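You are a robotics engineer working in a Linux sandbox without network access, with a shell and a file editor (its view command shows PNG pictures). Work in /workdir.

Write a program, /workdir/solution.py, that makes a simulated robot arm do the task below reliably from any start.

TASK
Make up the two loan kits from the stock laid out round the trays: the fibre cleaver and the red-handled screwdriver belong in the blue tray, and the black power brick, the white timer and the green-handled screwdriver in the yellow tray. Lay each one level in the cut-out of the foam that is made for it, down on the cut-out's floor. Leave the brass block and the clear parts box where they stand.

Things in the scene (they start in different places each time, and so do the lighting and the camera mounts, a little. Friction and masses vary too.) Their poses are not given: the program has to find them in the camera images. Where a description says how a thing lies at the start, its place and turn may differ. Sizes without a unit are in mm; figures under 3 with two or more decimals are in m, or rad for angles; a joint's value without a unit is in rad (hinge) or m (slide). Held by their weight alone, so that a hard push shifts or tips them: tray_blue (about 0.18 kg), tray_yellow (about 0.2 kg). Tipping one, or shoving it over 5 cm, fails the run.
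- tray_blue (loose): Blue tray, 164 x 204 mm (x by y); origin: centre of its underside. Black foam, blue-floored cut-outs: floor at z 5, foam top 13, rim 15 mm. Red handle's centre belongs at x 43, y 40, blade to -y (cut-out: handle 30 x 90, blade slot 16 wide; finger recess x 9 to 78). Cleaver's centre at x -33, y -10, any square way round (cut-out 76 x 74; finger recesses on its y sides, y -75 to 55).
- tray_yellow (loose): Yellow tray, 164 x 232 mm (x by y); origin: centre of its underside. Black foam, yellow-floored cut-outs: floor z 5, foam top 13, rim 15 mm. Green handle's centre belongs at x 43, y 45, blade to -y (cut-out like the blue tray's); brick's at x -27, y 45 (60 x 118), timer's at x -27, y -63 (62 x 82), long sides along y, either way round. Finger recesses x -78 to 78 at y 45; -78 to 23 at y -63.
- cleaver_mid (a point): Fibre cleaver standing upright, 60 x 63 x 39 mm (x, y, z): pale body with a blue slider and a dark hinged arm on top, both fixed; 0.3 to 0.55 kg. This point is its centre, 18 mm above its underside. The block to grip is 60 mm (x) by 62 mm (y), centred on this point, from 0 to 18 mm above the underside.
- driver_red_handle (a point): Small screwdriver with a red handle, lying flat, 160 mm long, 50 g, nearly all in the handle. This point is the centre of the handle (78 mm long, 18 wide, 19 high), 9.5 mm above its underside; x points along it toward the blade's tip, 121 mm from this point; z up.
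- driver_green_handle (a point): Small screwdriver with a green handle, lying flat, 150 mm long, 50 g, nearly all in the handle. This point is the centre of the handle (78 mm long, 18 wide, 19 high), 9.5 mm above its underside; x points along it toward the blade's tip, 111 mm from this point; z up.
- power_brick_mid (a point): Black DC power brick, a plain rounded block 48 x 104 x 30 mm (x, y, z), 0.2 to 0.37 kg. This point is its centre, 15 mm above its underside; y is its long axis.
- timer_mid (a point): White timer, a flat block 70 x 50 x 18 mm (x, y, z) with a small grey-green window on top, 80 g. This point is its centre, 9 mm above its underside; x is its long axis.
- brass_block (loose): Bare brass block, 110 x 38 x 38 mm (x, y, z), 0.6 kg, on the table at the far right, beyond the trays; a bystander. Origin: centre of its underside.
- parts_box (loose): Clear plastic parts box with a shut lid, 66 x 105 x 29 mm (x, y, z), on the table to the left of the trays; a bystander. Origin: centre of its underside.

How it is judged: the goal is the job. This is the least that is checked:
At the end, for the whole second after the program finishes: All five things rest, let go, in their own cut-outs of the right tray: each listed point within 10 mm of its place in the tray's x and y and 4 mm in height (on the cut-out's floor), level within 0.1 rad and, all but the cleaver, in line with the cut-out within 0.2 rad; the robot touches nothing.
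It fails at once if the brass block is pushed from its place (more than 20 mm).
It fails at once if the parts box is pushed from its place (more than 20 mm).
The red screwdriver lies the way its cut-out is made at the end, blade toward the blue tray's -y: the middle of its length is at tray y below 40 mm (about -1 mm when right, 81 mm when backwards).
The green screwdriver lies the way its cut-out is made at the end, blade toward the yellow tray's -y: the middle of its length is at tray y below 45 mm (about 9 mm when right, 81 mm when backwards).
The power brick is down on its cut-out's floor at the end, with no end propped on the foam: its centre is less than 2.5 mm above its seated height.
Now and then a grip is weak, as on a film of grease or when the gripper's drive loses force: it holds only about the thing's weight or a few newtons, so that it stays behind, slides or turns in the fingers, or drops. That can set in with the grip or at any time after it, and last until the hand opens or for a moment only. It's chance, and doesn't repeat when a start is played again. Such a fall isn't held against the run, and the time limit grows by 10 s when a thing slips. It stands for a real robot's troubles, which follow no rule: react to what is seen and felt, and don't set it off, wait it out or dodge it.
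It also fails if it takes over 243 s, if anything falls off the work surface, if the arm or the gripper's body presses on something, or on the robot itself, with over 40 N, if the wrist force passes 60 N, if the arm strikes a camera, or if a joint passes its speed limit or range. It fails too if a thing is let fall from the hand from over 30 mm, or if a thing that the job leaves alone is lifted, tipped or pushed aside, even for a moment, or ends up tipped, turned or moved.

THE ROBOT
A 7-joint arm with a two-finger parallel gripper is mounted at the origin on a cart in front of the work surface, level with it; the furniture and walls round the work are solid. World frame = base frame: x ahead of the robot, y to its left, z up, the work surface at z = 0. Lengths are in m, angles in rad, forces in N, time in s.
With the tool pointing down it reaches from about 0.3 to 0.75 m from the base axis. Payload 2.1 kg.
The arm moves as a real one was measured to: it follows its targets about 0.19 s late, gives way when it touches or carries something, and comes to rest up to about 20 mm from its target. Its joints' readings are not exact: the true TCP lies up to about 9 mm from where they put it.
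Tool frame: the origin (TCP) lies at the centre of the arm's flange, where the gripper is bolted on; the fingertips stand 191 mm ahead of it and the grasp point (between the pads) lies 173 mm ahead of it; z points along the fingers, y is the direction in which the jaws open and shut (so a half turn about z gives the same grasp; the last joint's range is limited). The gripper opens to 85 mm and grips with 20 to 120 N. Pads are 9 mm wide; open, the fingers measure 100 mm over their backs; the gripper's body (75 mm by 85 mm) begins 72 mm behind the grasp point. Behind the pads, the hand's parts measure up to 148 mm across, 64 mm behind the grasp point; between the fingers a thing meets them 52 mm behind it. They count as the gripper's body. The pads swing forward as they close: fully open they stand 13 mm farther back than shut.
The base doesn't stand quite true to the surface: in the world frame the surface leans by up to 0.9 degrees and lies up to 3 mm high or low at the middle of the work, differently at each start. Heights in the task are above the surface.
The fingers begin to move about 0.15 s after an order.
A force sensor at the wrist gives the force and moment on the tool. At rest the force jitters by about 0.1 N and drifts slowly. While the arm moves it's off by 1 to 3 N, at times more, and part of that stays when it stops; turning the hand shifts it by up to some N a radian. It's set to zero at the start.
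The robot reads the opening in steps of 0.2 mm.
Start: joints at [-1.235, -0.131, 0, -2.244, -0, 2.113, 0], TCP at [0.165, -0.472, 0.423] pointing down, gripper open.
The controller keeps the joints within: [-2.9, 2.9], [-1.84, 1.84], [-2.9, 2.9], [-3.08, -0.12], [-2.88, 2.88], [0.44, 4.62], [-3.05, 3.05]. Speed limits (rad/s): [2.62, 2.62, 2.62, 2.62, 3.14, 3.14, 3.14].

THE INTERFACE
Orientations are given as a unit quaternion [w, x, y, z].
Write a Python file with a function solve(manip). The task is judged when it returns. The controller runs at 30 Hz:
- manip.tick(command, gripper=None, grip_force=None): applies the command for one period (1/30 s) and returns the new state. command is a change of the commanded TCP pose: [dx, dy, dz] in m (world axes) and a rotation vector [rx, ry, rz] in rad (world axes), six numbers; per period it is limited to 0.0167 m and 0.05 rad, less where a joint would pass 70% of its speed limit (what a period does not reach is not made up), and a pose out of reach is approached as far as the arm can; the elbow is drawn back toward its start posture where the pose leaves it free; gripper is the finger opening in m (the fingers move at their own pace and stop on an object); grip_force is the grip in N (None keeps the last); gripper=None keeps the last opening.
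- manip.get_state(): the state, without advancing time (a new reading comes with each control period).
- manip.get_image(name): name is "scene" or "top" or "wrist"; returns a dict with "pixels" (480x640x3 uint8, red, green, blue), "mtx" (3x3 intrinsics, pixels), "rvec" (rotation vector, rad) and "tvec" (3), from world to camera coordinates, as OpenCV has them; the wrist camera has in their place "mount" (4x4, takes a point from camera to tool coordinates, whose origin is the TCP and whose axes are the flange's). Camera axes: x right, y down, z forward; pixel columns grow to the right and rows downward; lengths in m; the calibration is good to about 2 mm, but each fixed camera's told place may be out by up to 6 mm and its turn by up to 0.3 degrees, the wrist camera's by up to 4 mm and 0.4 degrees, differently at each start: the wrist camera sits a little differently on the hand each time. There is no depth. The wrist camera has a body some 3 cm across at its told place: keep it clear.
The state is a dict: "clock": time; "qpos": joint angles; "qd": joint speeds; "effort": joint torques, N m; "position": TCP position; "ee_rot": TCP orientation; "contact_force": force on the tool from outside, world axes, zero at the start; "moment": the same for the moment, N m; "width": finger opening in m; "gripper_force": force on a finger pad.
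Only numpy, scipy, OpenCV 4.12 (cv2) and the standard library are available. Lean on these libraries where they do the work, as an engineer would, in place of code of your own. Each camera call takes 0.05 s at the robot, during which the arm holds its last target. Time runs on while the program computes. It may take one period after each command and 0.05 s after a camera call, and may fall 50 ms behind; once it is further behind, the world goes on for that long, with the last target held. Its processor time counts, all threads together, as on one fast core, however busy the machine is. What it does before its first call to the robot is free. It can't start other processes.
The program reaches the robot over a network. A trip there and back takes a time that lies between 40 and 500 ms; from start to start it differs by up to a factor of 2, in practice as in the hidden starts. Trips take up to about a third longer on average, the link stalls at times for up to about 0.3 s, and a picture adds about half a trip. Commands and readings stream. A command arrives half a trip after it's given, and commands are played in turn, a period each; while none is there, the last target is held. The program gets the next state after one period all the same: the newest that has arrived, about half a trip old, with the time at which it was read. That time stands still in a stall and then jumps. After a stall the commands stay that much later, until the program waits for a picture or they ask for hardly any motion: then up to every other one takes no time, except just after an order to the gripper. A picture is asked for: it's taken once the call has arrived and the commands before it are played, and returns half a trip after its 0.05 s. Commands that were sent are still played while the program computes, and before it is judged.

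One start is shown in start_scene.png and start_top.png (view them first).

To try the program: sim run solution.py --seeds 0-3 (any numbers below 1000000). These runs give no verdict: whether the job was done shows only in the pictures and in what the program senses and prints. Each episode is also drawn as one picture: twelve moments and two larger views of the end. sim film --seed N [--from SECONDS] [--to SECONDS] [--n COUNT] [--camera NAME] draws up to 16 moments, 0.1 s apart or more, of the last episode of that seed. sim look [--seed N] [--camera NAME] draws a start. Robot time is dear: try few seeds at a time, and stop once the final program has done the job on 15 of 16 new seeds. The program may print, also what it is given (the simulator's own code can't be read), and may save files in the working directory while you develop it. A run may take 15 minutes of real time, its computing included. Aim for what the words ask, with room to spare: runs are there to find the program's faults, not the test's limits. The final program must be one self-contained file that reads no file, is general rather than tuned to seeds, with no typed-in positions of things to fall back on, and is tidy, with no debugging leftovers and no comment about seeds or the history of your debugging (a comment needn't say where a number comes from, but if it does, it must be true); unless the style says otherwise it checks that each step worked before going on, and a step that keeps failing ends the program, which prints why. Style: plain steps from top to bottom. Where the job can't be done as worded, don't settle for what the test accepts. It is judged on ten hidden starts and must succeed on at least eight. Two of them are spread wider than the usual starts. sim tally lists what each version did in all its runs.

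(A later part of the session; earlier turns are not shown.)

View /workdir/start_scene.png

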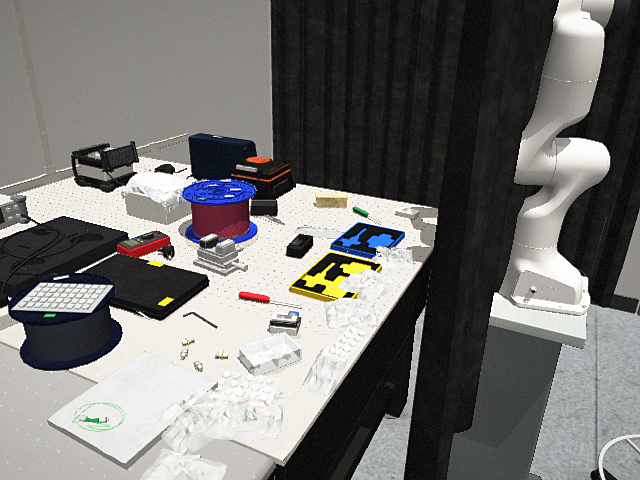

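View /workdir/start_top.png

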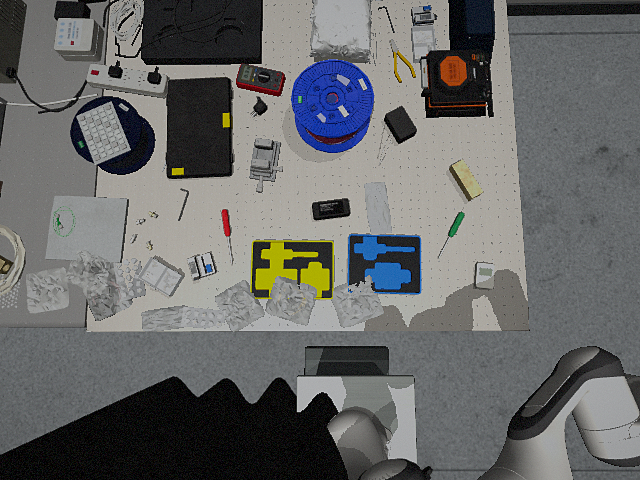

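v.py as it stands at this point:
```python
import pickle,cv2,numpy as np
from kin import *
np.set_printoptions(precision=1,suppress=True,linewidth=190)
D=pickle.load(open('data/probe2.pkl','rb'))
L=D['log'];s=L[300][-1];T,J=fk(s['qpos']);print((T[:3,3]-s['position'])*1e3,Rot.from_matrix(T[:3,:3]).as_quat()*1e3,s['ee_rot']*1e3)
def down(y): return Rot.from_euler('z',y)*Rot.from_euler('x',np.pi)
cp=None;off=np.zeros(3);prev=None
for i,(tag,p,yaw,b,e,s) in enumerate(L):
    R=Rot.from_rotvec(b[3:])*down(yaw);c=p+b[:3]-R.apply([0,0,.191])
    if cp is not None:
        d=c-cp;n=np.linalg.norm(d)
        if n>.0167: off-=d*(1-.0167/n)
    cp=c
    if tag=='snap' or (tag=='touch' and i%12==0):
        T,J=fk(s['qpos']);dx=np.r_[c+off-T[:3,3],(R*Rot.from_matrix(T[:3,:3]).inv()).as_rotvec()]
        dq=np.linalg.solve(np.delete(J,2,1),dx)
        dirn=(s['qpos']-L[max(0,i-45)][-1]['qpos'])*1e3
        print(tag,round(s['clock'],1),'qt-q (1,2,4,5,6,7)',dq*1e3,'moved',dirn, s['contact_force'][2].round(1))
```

```bash
cd /workdir; cat > p_head.py <<'E'
"""Make up the two loan kits: lay five things in the cut-outs of two trays.

The top camera says roughly where everything is. The wrist camera then measures each thing, and
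later the thing in the hand together with its tray, by fitting a model of their edges.
Poses are 4x4 matrices in metres. A thing's origin is the centre of its underside.
"""
from collections import deque
from dataclasses import dataclass

import cv2
import numpy as np
from numpy.lib.stride_tricks import sliding_window_view
from scipy.ndimage import map_coordinates
from scipy.optimize import least_squares
from scipy.spatial.transform import Rotation

cv2.setNumThreads(1)
MM = 0.001


class Failed(Exception):
    """A step keeps failing, so the job can't go on."""


# ---------------------------------------------------------------- geometry

def pose(position, yaw=0.0):
    c, s = np.cos(yaw), np.sin(yaw)
    x, y, z = position
    return np.array([[c, -s, 0, x], [s, c, 0, y], [0, 0, 1, z], [0, 0, 0, 1.0]])


def small_pose(six):
    """The pose given by a shift and a rotation vector."""
    result = pose(six[:3])
    result[:3, :3] = cv2.Rodrigues(np.array(six[3:], float))[0]
    return result


def apply(transform, points):
    return np.asarray(points) @ transform[:3, :3].T + transform[:3, 3]


def yaw_of(transform):
    return np.arctan2(transform[1, 0], transform[0, 0])


def tilt_of(transform):
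    return np.arccos(min(1.0, abs(transform[2, 2])))


def wrap(angle, period=2 * np.pi):
    return (angle + period / 2) % period - period / 2


def unit(vectors):
    return vectors / np.linalg.norm(vectors, axis=-1, keepdims=True)


def corners(x0, x1, y0, y1, z0, z1):
    return np.array([[x, y, z] for x in (x0, x1) for y in (y0, y1) for z in (z0, z1)])


def outside_by(points, x0, x1, y0, y1):
    """How far points lie outside a rectangle; negative inside it."""
    x, y = points[..., 0], points[..., 1]
    return np.max([x0 - x, x - x1, y0 - y, y - y1], axis=0)


E
cat > p_models.py <<'E'
# ---------------------------------------------------------------- edge models (sizes in mm)
# A model has a row for each point on an upright wall: x, y, the wall's outward normal (2), its
# bottom and top z, the radius it is rounded with, the image channel that shows it, and +1 or -1
# as that channel is higher or lower on the inner side. A marking is a wall of no height.

GREY, BLUE, YELLOW, RED, GREEN = range(5)


def wall(start, end, z, channel, sign=1, radius=0.0, step=4.0):
    """Points along a wall that has its inner side on the left."""
    start, end = np.array(start, float), np.array(end, float)
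    count = max(1, round(np.linalg.norm(end - start) / step))
    dx, dy = unit(end - start)
    return np.array([[*(start + (end - start) * (i + 0.5) / count), dy, -dx, *z, radius, channel, sign]
                     for i in range(count)])


def rectangle(x0, x1, y0, y1, z, channel, sign=1, corner=0.7, radius=0.0, step=4.0):
    """The four walls of a rectangle, less its corners."""
    c = corner
    sides = [((x0 + c, y0), (x1 - c, y0)), ((x1, y0 + c), (x1, y1 - c)),
             ((x1 - c, y1), (x0 + c, y1)), ((x0, y1 - c), (x0, y0 + c))]
    return np.vstack([wall(a, b, z, channel, sign, radius, step) for a, b in sides])


def hollow(edges):
    """The same walls facing the other way, round a hole."""
    return edges * [1, 1, -1, -1, 1, 1, 1, 1, 1]


def tray_edges(half_length, cutouts, channel):
    inner = (-78, 78, 4 - half_length, half_length - 4)
    foam = hollow(np.vstack([rectangle(*c[:4], (5, 13), channel, -1, c[4], step=6) for c in cutouts]))
    real = outside_by(foam, *inner) < -2
    for c in cutouts:
        real &= outside_by(foam + np.pad(foam[:, 2:4], ((0, 0), (0, 7))) * -1.5, *c[:4]) > 1
    rim = hollow(rectangle(*inner, (13, 15), channel, corner=8, step=10))
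    on_foam = np.min([outside_by(rim, *c[:4]) for c in cutouts], axis=0) > 2
    outer = rectangle(-82, 82, -half_length, half_length, (0, 15), channel, corner=12, step=10)
    return np.vstack([foam[real], rim[on_foam], outer])


def driver_edges(channel, tip):
    axis = (9.5, 9.5)
    profile = [(-33, 8.2), (-25, 9.0), (-10, 8.8), (0, 8.5), (10, 8.7), (22, 9.4), (30, 8.6), (38, 7.0)]
    sides = np.vstack([wall((-33, 0), (38, 0), axis, channel, step=3),
                       wall((38, 0), (-33, 0), axis, channel, step=3)])
    sides[:, 6] = np.interp(sides[:, 0], *zip(*profile))
    butt = wall((-34, 3), (-34, -3), axis, channel, radius=5, step=1)
    neck = wall((39, -3), (39, 3), axis, channel, radius=4, step=1)
    blade = [wall(a, b, axis, GREY, radius=2.3, step=7)
             for a, b in (((48, 0), (tip - 18, 0)), ((tip - 18, 0), (48, 0)))]
    return np.vstack([sides, butt, neck, *blade])


CLEAVER_EDGES = np.vstack([
    rectangle(-30, 30, -31, 31, (0, 20), GREY, corner=5, step=8),
    rectangle(-25, 25, -7.7, -4.3, (20, 20), GREY, -1, step=3),
    rectangle(-17, 18, 11, 27, (39, 39), GREY, -1, step=3),
    rectangle(-24, -3, -27, -13, (20, 28), BLUE, corner=2, step=2)])
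BRICK_EDGES = np.vstack([
    rectangle(-49, 49, -20, 20, (3, 27), GREY, -1, corner=6, radius=3),
    rectangle(-36, 36, -18, 18, (30, 30), GREY, -1)])
TIMER_EDGES = np.vstack([
    rectangle(-34, 34, -24, 24, (1, 17), GREY, corner=6, radius=1),
    rectangle(1, 21, -17, 17, (18, 18), GREY, -1, step=2)])

# Cut-outs and finger recesses: x0, x1, y0, y1, corner radius.
BLUE_CUTOUTS = [(28, 58, -5, 85, 6), (35, 51, -87, 0, 6), (9, 90, 20, 60, 12),
                (-71, 5, -47, 27, 7), (-53, -13, -75, 55, 12)]
YELLOW_CUTOUTS = [(28, 58, 0, 90, 6), (35, 51, -72, 5, 6), (-90, 90, 25, 65, 12),
                  (-57, 3, -14, 104, 7), (-58, 4, -104, -22, 7), (-90, 23, -83, -43, 12)]


E
cat > p_vision.py <<'E'
# ---------------------------------------------------------------- vision

def outline(edges, eye):
    """The model's outline as seen from eye (in the model's frame): points, tangents, normals."""
    normals = np.pad(edges[:, 2:4], ((0, 0), (0, 1)))
    tangents = np.cross([0, 0, 1.0], normals)
    points = edges[:, [0, 1, 5]] * MM
    facing = np.sum(normals * (eye - points), axis=1) > 0
    points[facing, 2] = edges[facing, 4] * MM
    outward = unit(np.cross(tangents, eye - points))
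    return points + outward * edges[:, 6:7] * MM, tangents, outward


class View:
    """A picture, the pose of the camera that took it, and the parts of it that are hidden."""

    def __init__(self, picture, camera):
        self.rgb = cv2.split(cv2.GaussianBlur(picture["pixels"].astype(np.float32), (0, 0), 0.7))
        self.mtx = picture["mtx"]
        self.camera = camera
        self.eye = camera[:3, 3]
        self.to_image = self.mtx @ np.linalg.inv(camera)[:3]
        self.hidden = np.zeros(self.rgb[0].shape, np.uint8)
        self.channels = {}

    def channel(self, kind):
        """Log brightness, or the strength of one colour; shadows hardly change their edges."""
        if kind not in self.channels:
            r, g, b = self.rgb
            if kind == GREY:
                self.channels[kind] = np.log((r + g + b) / 3 + 12)
            else:
                high, low = {BLUE: (b, r), YELLOW: (g, b), RED: (r, g), GREEN: (g, r)}[kind]
                if kind == YELLOW:
                    high = np.minimum(r, g)
                else:
                    low = np.maximum(low, g if kind == BLUE else b)
                self.channels[kind] = 2 * np.maximum(high - low, 0) / (high + 40)
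        return self.channels[kind]

    def project(self, points):
        image = points @ self.to_image[:, :3].T + self.to_image[:, 3]
        return image[..., :2] / image[..., 2:]

    def onto_plane(self, points, z):
        """Where the lines of sight through points meet the level plane at z."""
        rays = points - self.eye
        return self.eye + rays * (z - self.eye[2]) / rays[..., 2:]

    def hide(self, points):
        cv2.fillConvexPoly(self.hidden, cv2.convexHull(self.project(points).round().astype(np.int32)), 1)

    def flatten(self, image, origin, cell, shape, z, border=0):
        """The image laid on the level plane at z: row i, column j is origin + cell * (i, j)."""
        grid = np.array([[0, cell, origin[0]], [cell, 0, origin[1]], [0, 0, z], [0, 0, 1]])
        return cv2.warpPerspective(image, self.to_image @ grid, shape[::-1], borderValue=border,
                                   flags=cv2.INTER_LINEAR | cv2.WARP_INVERSE_MAP)

    def search(self, edges, centre, reach, cell=1.5 * MM):
        """The level pose within reach of centre, at any yaw, that suits the picture best; its score."""
        z = centre[2] + np.median(edges[:, 5]) * MM
        radius = np.linalg.norm(edges[:, :2], axis=1).max() * MM
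        margin, span = int((radius + 0.04) / cell), 2 * int(reach / cell) + 1
        shape = (span + 2 * margin,) * 2
        origin = np.array(centre[:2]) - cell * (shape[0] // 2)
        unseen = cv2.dilate(self.flatten(self.hidden, origin, cell, shape, z, 1), np.ones((3, 3))) > 0
        kinds, kind_index = np.unique(edges[:, 7].astype(int), return_inverse=True)
        bearings = np.arange(24) * np.pi / 12
        maps = np.empty((len(kinds), len(bearings), *shape), np.float32)
        for k, kind in enumerate(kinds):
            fine = self.flatten(self.channel(kind), origin - cell / 4, cell / 2, (2 * shape[0],) * 2, z)
            flat = cv2.resize(fine, shape, interpolation=cv2.INTER_AREA)
            slope, bearing = cv2.cartToPolar(cv2.Sobel(flat, -1, 0, 1) / 8, cv2.Sobel(flat, -1, 1, 0) / 8)
            for i, wanted in enumerate(bearings):
                agree = np.maximum(np.cos(bearing - np.float32(wanted)), 0) ** 2
                maps[k, i] = np.where(unseen, 0.15, agree * agree * slope / (slope + 0.05))
        windows = sliding_window_view(maps, (span, span), axis=(2, 3))
        best_score, best = -1.0, None
        for yaw in np.arange(-np.pi, np.pi, np.clip(2 * cell / radius, 0.03, 0.07)):
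            guess = pose(centre, yaw)
            points = outline(edges, apply(np.linalg.inv(guess), self.eye))[0]
            cells = (self.onto_plane(apply(guess, points), z) - centre)[:, :2] / cell
            rows, columns = np.clip(cells.round().astype(int) + margin, 0, 2 * margin).T
            uphill = np.arctan2(-edges[:, 3] * edges[:, 8], -edges[:, 2] * edges[:, 8]) + yaw
            scores = windows[kind_index, (uphill * 12 / np.pi).round().astype(int) % 24, rows, columns].mean(0)
            if scores.max() > best_score:
                shift = (np.array(np.unravel_index(scores.argmax(), scores.shape)) - span // 2) * cell
                best_score, best = scores.max(), pose(centre + np.r_[shift, 0], yaw)
        return best, best_score

    def match(self, edges, guess, reach):
        """Look across each point of the outline for its edge, up to reach pixels either way."""
        points, tangents, outward = outline(edges, apply(np.linalg.inv(guess), self.eye))
        pixels = self.project(apply(guess, points))
        along = unit(self.project(apply(guess, points + tangents * MM)) - pixels)
        across = along[:, ::-1] * [1, -1]
        across *= np.sign(np.sum(across * (self.project(apply(guess, points + outward * MM)) - pixels), 1))[:, None]
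        offsets = np.arange(-reach - 1.5, reach + 1.6, 0.5)
        lines = (pixels[:, None] + offsets[:, None] * across[:, None])[..., ::-1].transpose(2, 0, 1)
        seen = ~map_coordinates(self.hidden, lines, order=0, cval=1).any(axis=1)
        profiles = np.zeros(lines.shape[1:])
        for kind in np.unique(edges[:, 7]).astype(int):
            rows = edges[:, 7] == kind
            for side in (-1, 0, 1):
                beside = lines[:, rows] + side * along[rows, ::-1].T[:, :, None]
                profiles[rows] += map_coordinates(self.channel(kind), beside, order=1) / 3
        steps = (profiles[:, :-4] - profiles[:, 4:]) * edges[:, 8:9]
        before, middle, after = steps[:, :-2], steps[:, 1:-1], steps[:, 2:]
        peaks = (middle >= before) & (middle > after) & (middle > 0.06)
        places = offsets[3:-3] + 0.25 * (after - before) / np.maximum(2 * middle - before - after, 1e-6)
        merit = peaks * middle / (np.abs(middle) + 0.1) / (1 + 0.5 * (offsets[3:-3] / reach) ** 2)
        pick = np.arange(len(edges)), merit.argmax(axis=1)
        found = seen & peaks[pick]
        return points, across, pixels + across * places[pick][:, None], found, seen

    def fit(self, edges, guess, prior, spread, reaches=(6, 3, 2)):
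        """Refine a pose on the picture's edges, held to prior within spread (3 shifts, 3 turns in
        the model's frame). Also returns the share of the visible outline that was found."""
        def misses(candidate):
            return np.sum(across * (self.project(apply(candidate, points)) - targets), axis=1)

        def residuals(six):
            miss = misses(prior @ small_pose(six))[found] / (0.25 * reach)
            return np.r_[np.sign(miss) * np.sqrt(np.log1p(miss ** 2)), six / spread]

        spread = np.array(spread)
        offset = np.linalg.inv(prior) @ guess
        six = np.r_[offset[:3, 3], Rotation.from_matrix(offset[:3, :3]).as_rotvec()]
        for reach in reaches:
            points, across, targets, found, seen = self.match(edges, guess, reach)
            six = least_squares(residuals, six, x_scale=spread, ftol=1e-3, max_nfev=15).x
            guess = prior @ small_pose(six)
        return guess, np.sum(found & (np.abs(misses(guess)) < 1.2)) / max(seen.sum(), len(edges) / 4)


E
cat > tools.py <<'E'
import pickle
def wview(im,s,mount=None):
    q=s['ee_rot'];T=np.eye(4);T[:3,:3]=Rotation.from_quat([*q[1:],q[0]]).as_matrix();T[:3,3]=s['position']
    v=View(im,T@(im['mount'] if mount is None else mount));v.tool=T;v.px=im['pixels'];return v
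def draw(v,edges,T,img=None,S=3,g=.6):
    if img is None:
        img=cv2.resize((255*(v.px[...,::-1]/255.)**g).astype('u1'),None,fx=S,fy=S,interpolation=cv2.INTER_CUBIC)
        img[cv2.resize(v.hidden,None,fx=S,fy=S)>0,0]=120
    pts,ac,tg,found,seen=v.match(edges,T,2);uv=v.project(apply(T,pts))
    for p,t,f,s in zip(uv,tg,found,seen):
        cv2.circle(img,tuple(np.clip(((p+.5)*S-.5).round(),-1e4,1e4).astype(int)),2,(0,255,0) if f and np.linalg.norm(p-t)<1.2 else (0,0,255) if s else (255,0,255),-1)
    return img,uv
def crop(img,uv,h,S=3):
    c=(uv.mean(0)*S).astype(int);img=cv2.copyMakeBorder(img,h,h,h,h,0);c=np.clip(c,0,[640*S-1,480*S-1]);return img[c[1]:c[1]+2*h,c[0]:c[0]+2*h]
def grid(ims,n):
    ims=list(ims)
    while len(ims)%n: ims.append(ims[0]*0)
    return np.vstack([np.hstack(ims[i:i+n]) for i in range(0,len(ims),n)])
np.set_printoptions(precision=1,suppress=True,linewidth=190)
E
cat > t1.py <<'E'
for f in ('p_head','p_models','p_vision','tools'): exec(open(f+'.py').read())
import time
D=pickle.load(open('data/probe2.pkl','rb'))
M={'timer':(TIMER_EDGES,(.532,-.42,.004),[0,1,2,3]),'green':(driver_edges(GREEN,111),(.67,-.076,.008),[7,8,9]),'red':(driver_edges(RED,121),(.606,.412,.011),[22,23,24]),
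'cleaver':(CLEAVER_EDGES,(.677,.031,.008),[10,11,12,13]),'brick':(BRICK_EDGES,(.536,.325,.01),[16,17,18,19]),
'yellow':(tray_edges(116,YELLOW_CUTOUTS,YELLOW),(.4,-.218,.005),[5,6]),'blue':(tray_edges(102,BLUE_CUTOUTS,BLUE),(.457,.095,.008),[14,15])}
ims=[];tr=[];R={}
for n,(E,c,idx) in M.items():
    for i in idx:
        v=wview(*D['img'][i][1:]);t=time.time()
        T,sc=v.search(E,np.array(c),.03);t1=time.time()
        T2,sup=v.fit(E,T,T,[.01,.01,.005,.02,.02,.1]);R[i]=T2
        print(n,i,len(E),T2[:3,3]*1e3,'%.3f'%yaw_of(T2),T2[:2,2]*1e3,'%.2f %.2f'%(sc,sup),'%.2f %.2f'%(t1-t,time.time()-t1))
        img,uv=draw(v,E,T2)
        if len(idx)>2: ims.append(crop(img,uv,250))
        else: tr.append(crop(img,uv,650))
pickle.dump(R,open('data/R.pkl','wb'))
cv2.imwrite('m.png',grid(ims,4));cv2.imwrite('m2.png',grid(tr,2))
E
python3 t1.py
```

View /workdir/m.png

View /workdir/m2.png

```text
timer 0 96 [ 536.5 -427.5    4. ] -0.622 [0. 0.] 0.65 0.78 0.08 0.02
timer 1 96 [ 536.5 -430.5    4. ] -0.622 [0. 0.] 0.70 0.65 0.04 0.01
timer 2 96 [ 536.5 -430.5    4. ] -0.622 [0. 0.] 0.70 0.96 0.04 0.01
timer 3 96 [ 541. -429.    4.] -0.622 [-0.  0.] 0.70 0.69 0.04 0.01
green 7 72 [676. -76.   8.] -2.570 [0. 0.] 0.71 0.60 0.13 0.01
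green 8 72 [679.  -77.5   8. ] -2.570 [-0.  0.] 0.72 0.79 0.08 0.01
green 9 72 [679. -76.   8.] -2.570 [ 0. -0.] 0.72 0.58 0.15 0.01
red 22 76 [615. 415.  11.] -3.051 [-0.  0.] 0.79 0.67 0.10 0.01
red 23 76 [616.5 410.5  11. ] -3.051 [0. 0.] 0.78 0.82 0.22 0.01
red 24 76 [615.2 410.6  12.4] -3.050 [20.2  3.4] 0.78 0.89 0.10 0.02
cleaver 10 116 [681.5  31.    8. ] 0.148 [0. 0.] 0.60 0.34 0.05 0.01
cleaver 11 116 [683.  28.   8.] 0.148 [0. 0.] 0.63 0.48 0.05 0.01
cleaver 12 116 [683.   29.5   8. ] 0.148 [-0.  0.] 0.66 0.40 0.05 0.01
cleaver 13 116 [680.3  21.    5. ] 0.188 [-75.9  21.3] 0.64 0.74 0.05 0.03
brick 16 112 [534.5 326.5  10. ] 1.497 [-0.  0.] 0.82 0.73 0.05 0.01
brick 17 112 [537.5 328.   10. ] 1.497 [0. 0.] 0.81 0.76 0.05 0.01
brick 18 112 [537.5 329.5  10. ] 1.497 [0. 0.] 0.83 0.62 0.05 0.01
brick 19 112 [540.5 329.5  10. ] -1.655 [0. 0.] 0.60 0.20 0.05 0.01
yellow 5 255 [ 404.5 -225.5    5. ] 0.068 [-0.  0.] 0.84 0.55 0.13 0.02
yellow 6 255 [ 401.5 -219.5    5. ] 0.068 [0. 0.] 0.81 0.51 0.14 0.01
blue 14 221 [461.5  90.5   8. ] -0.082 [0. 0.] 0.67 0.58 0.13 0.01
blue 15 221 [458.5  98.    8. ] -0.082 [-0. -0.] 0.69 0.51 0.12 0.02
```

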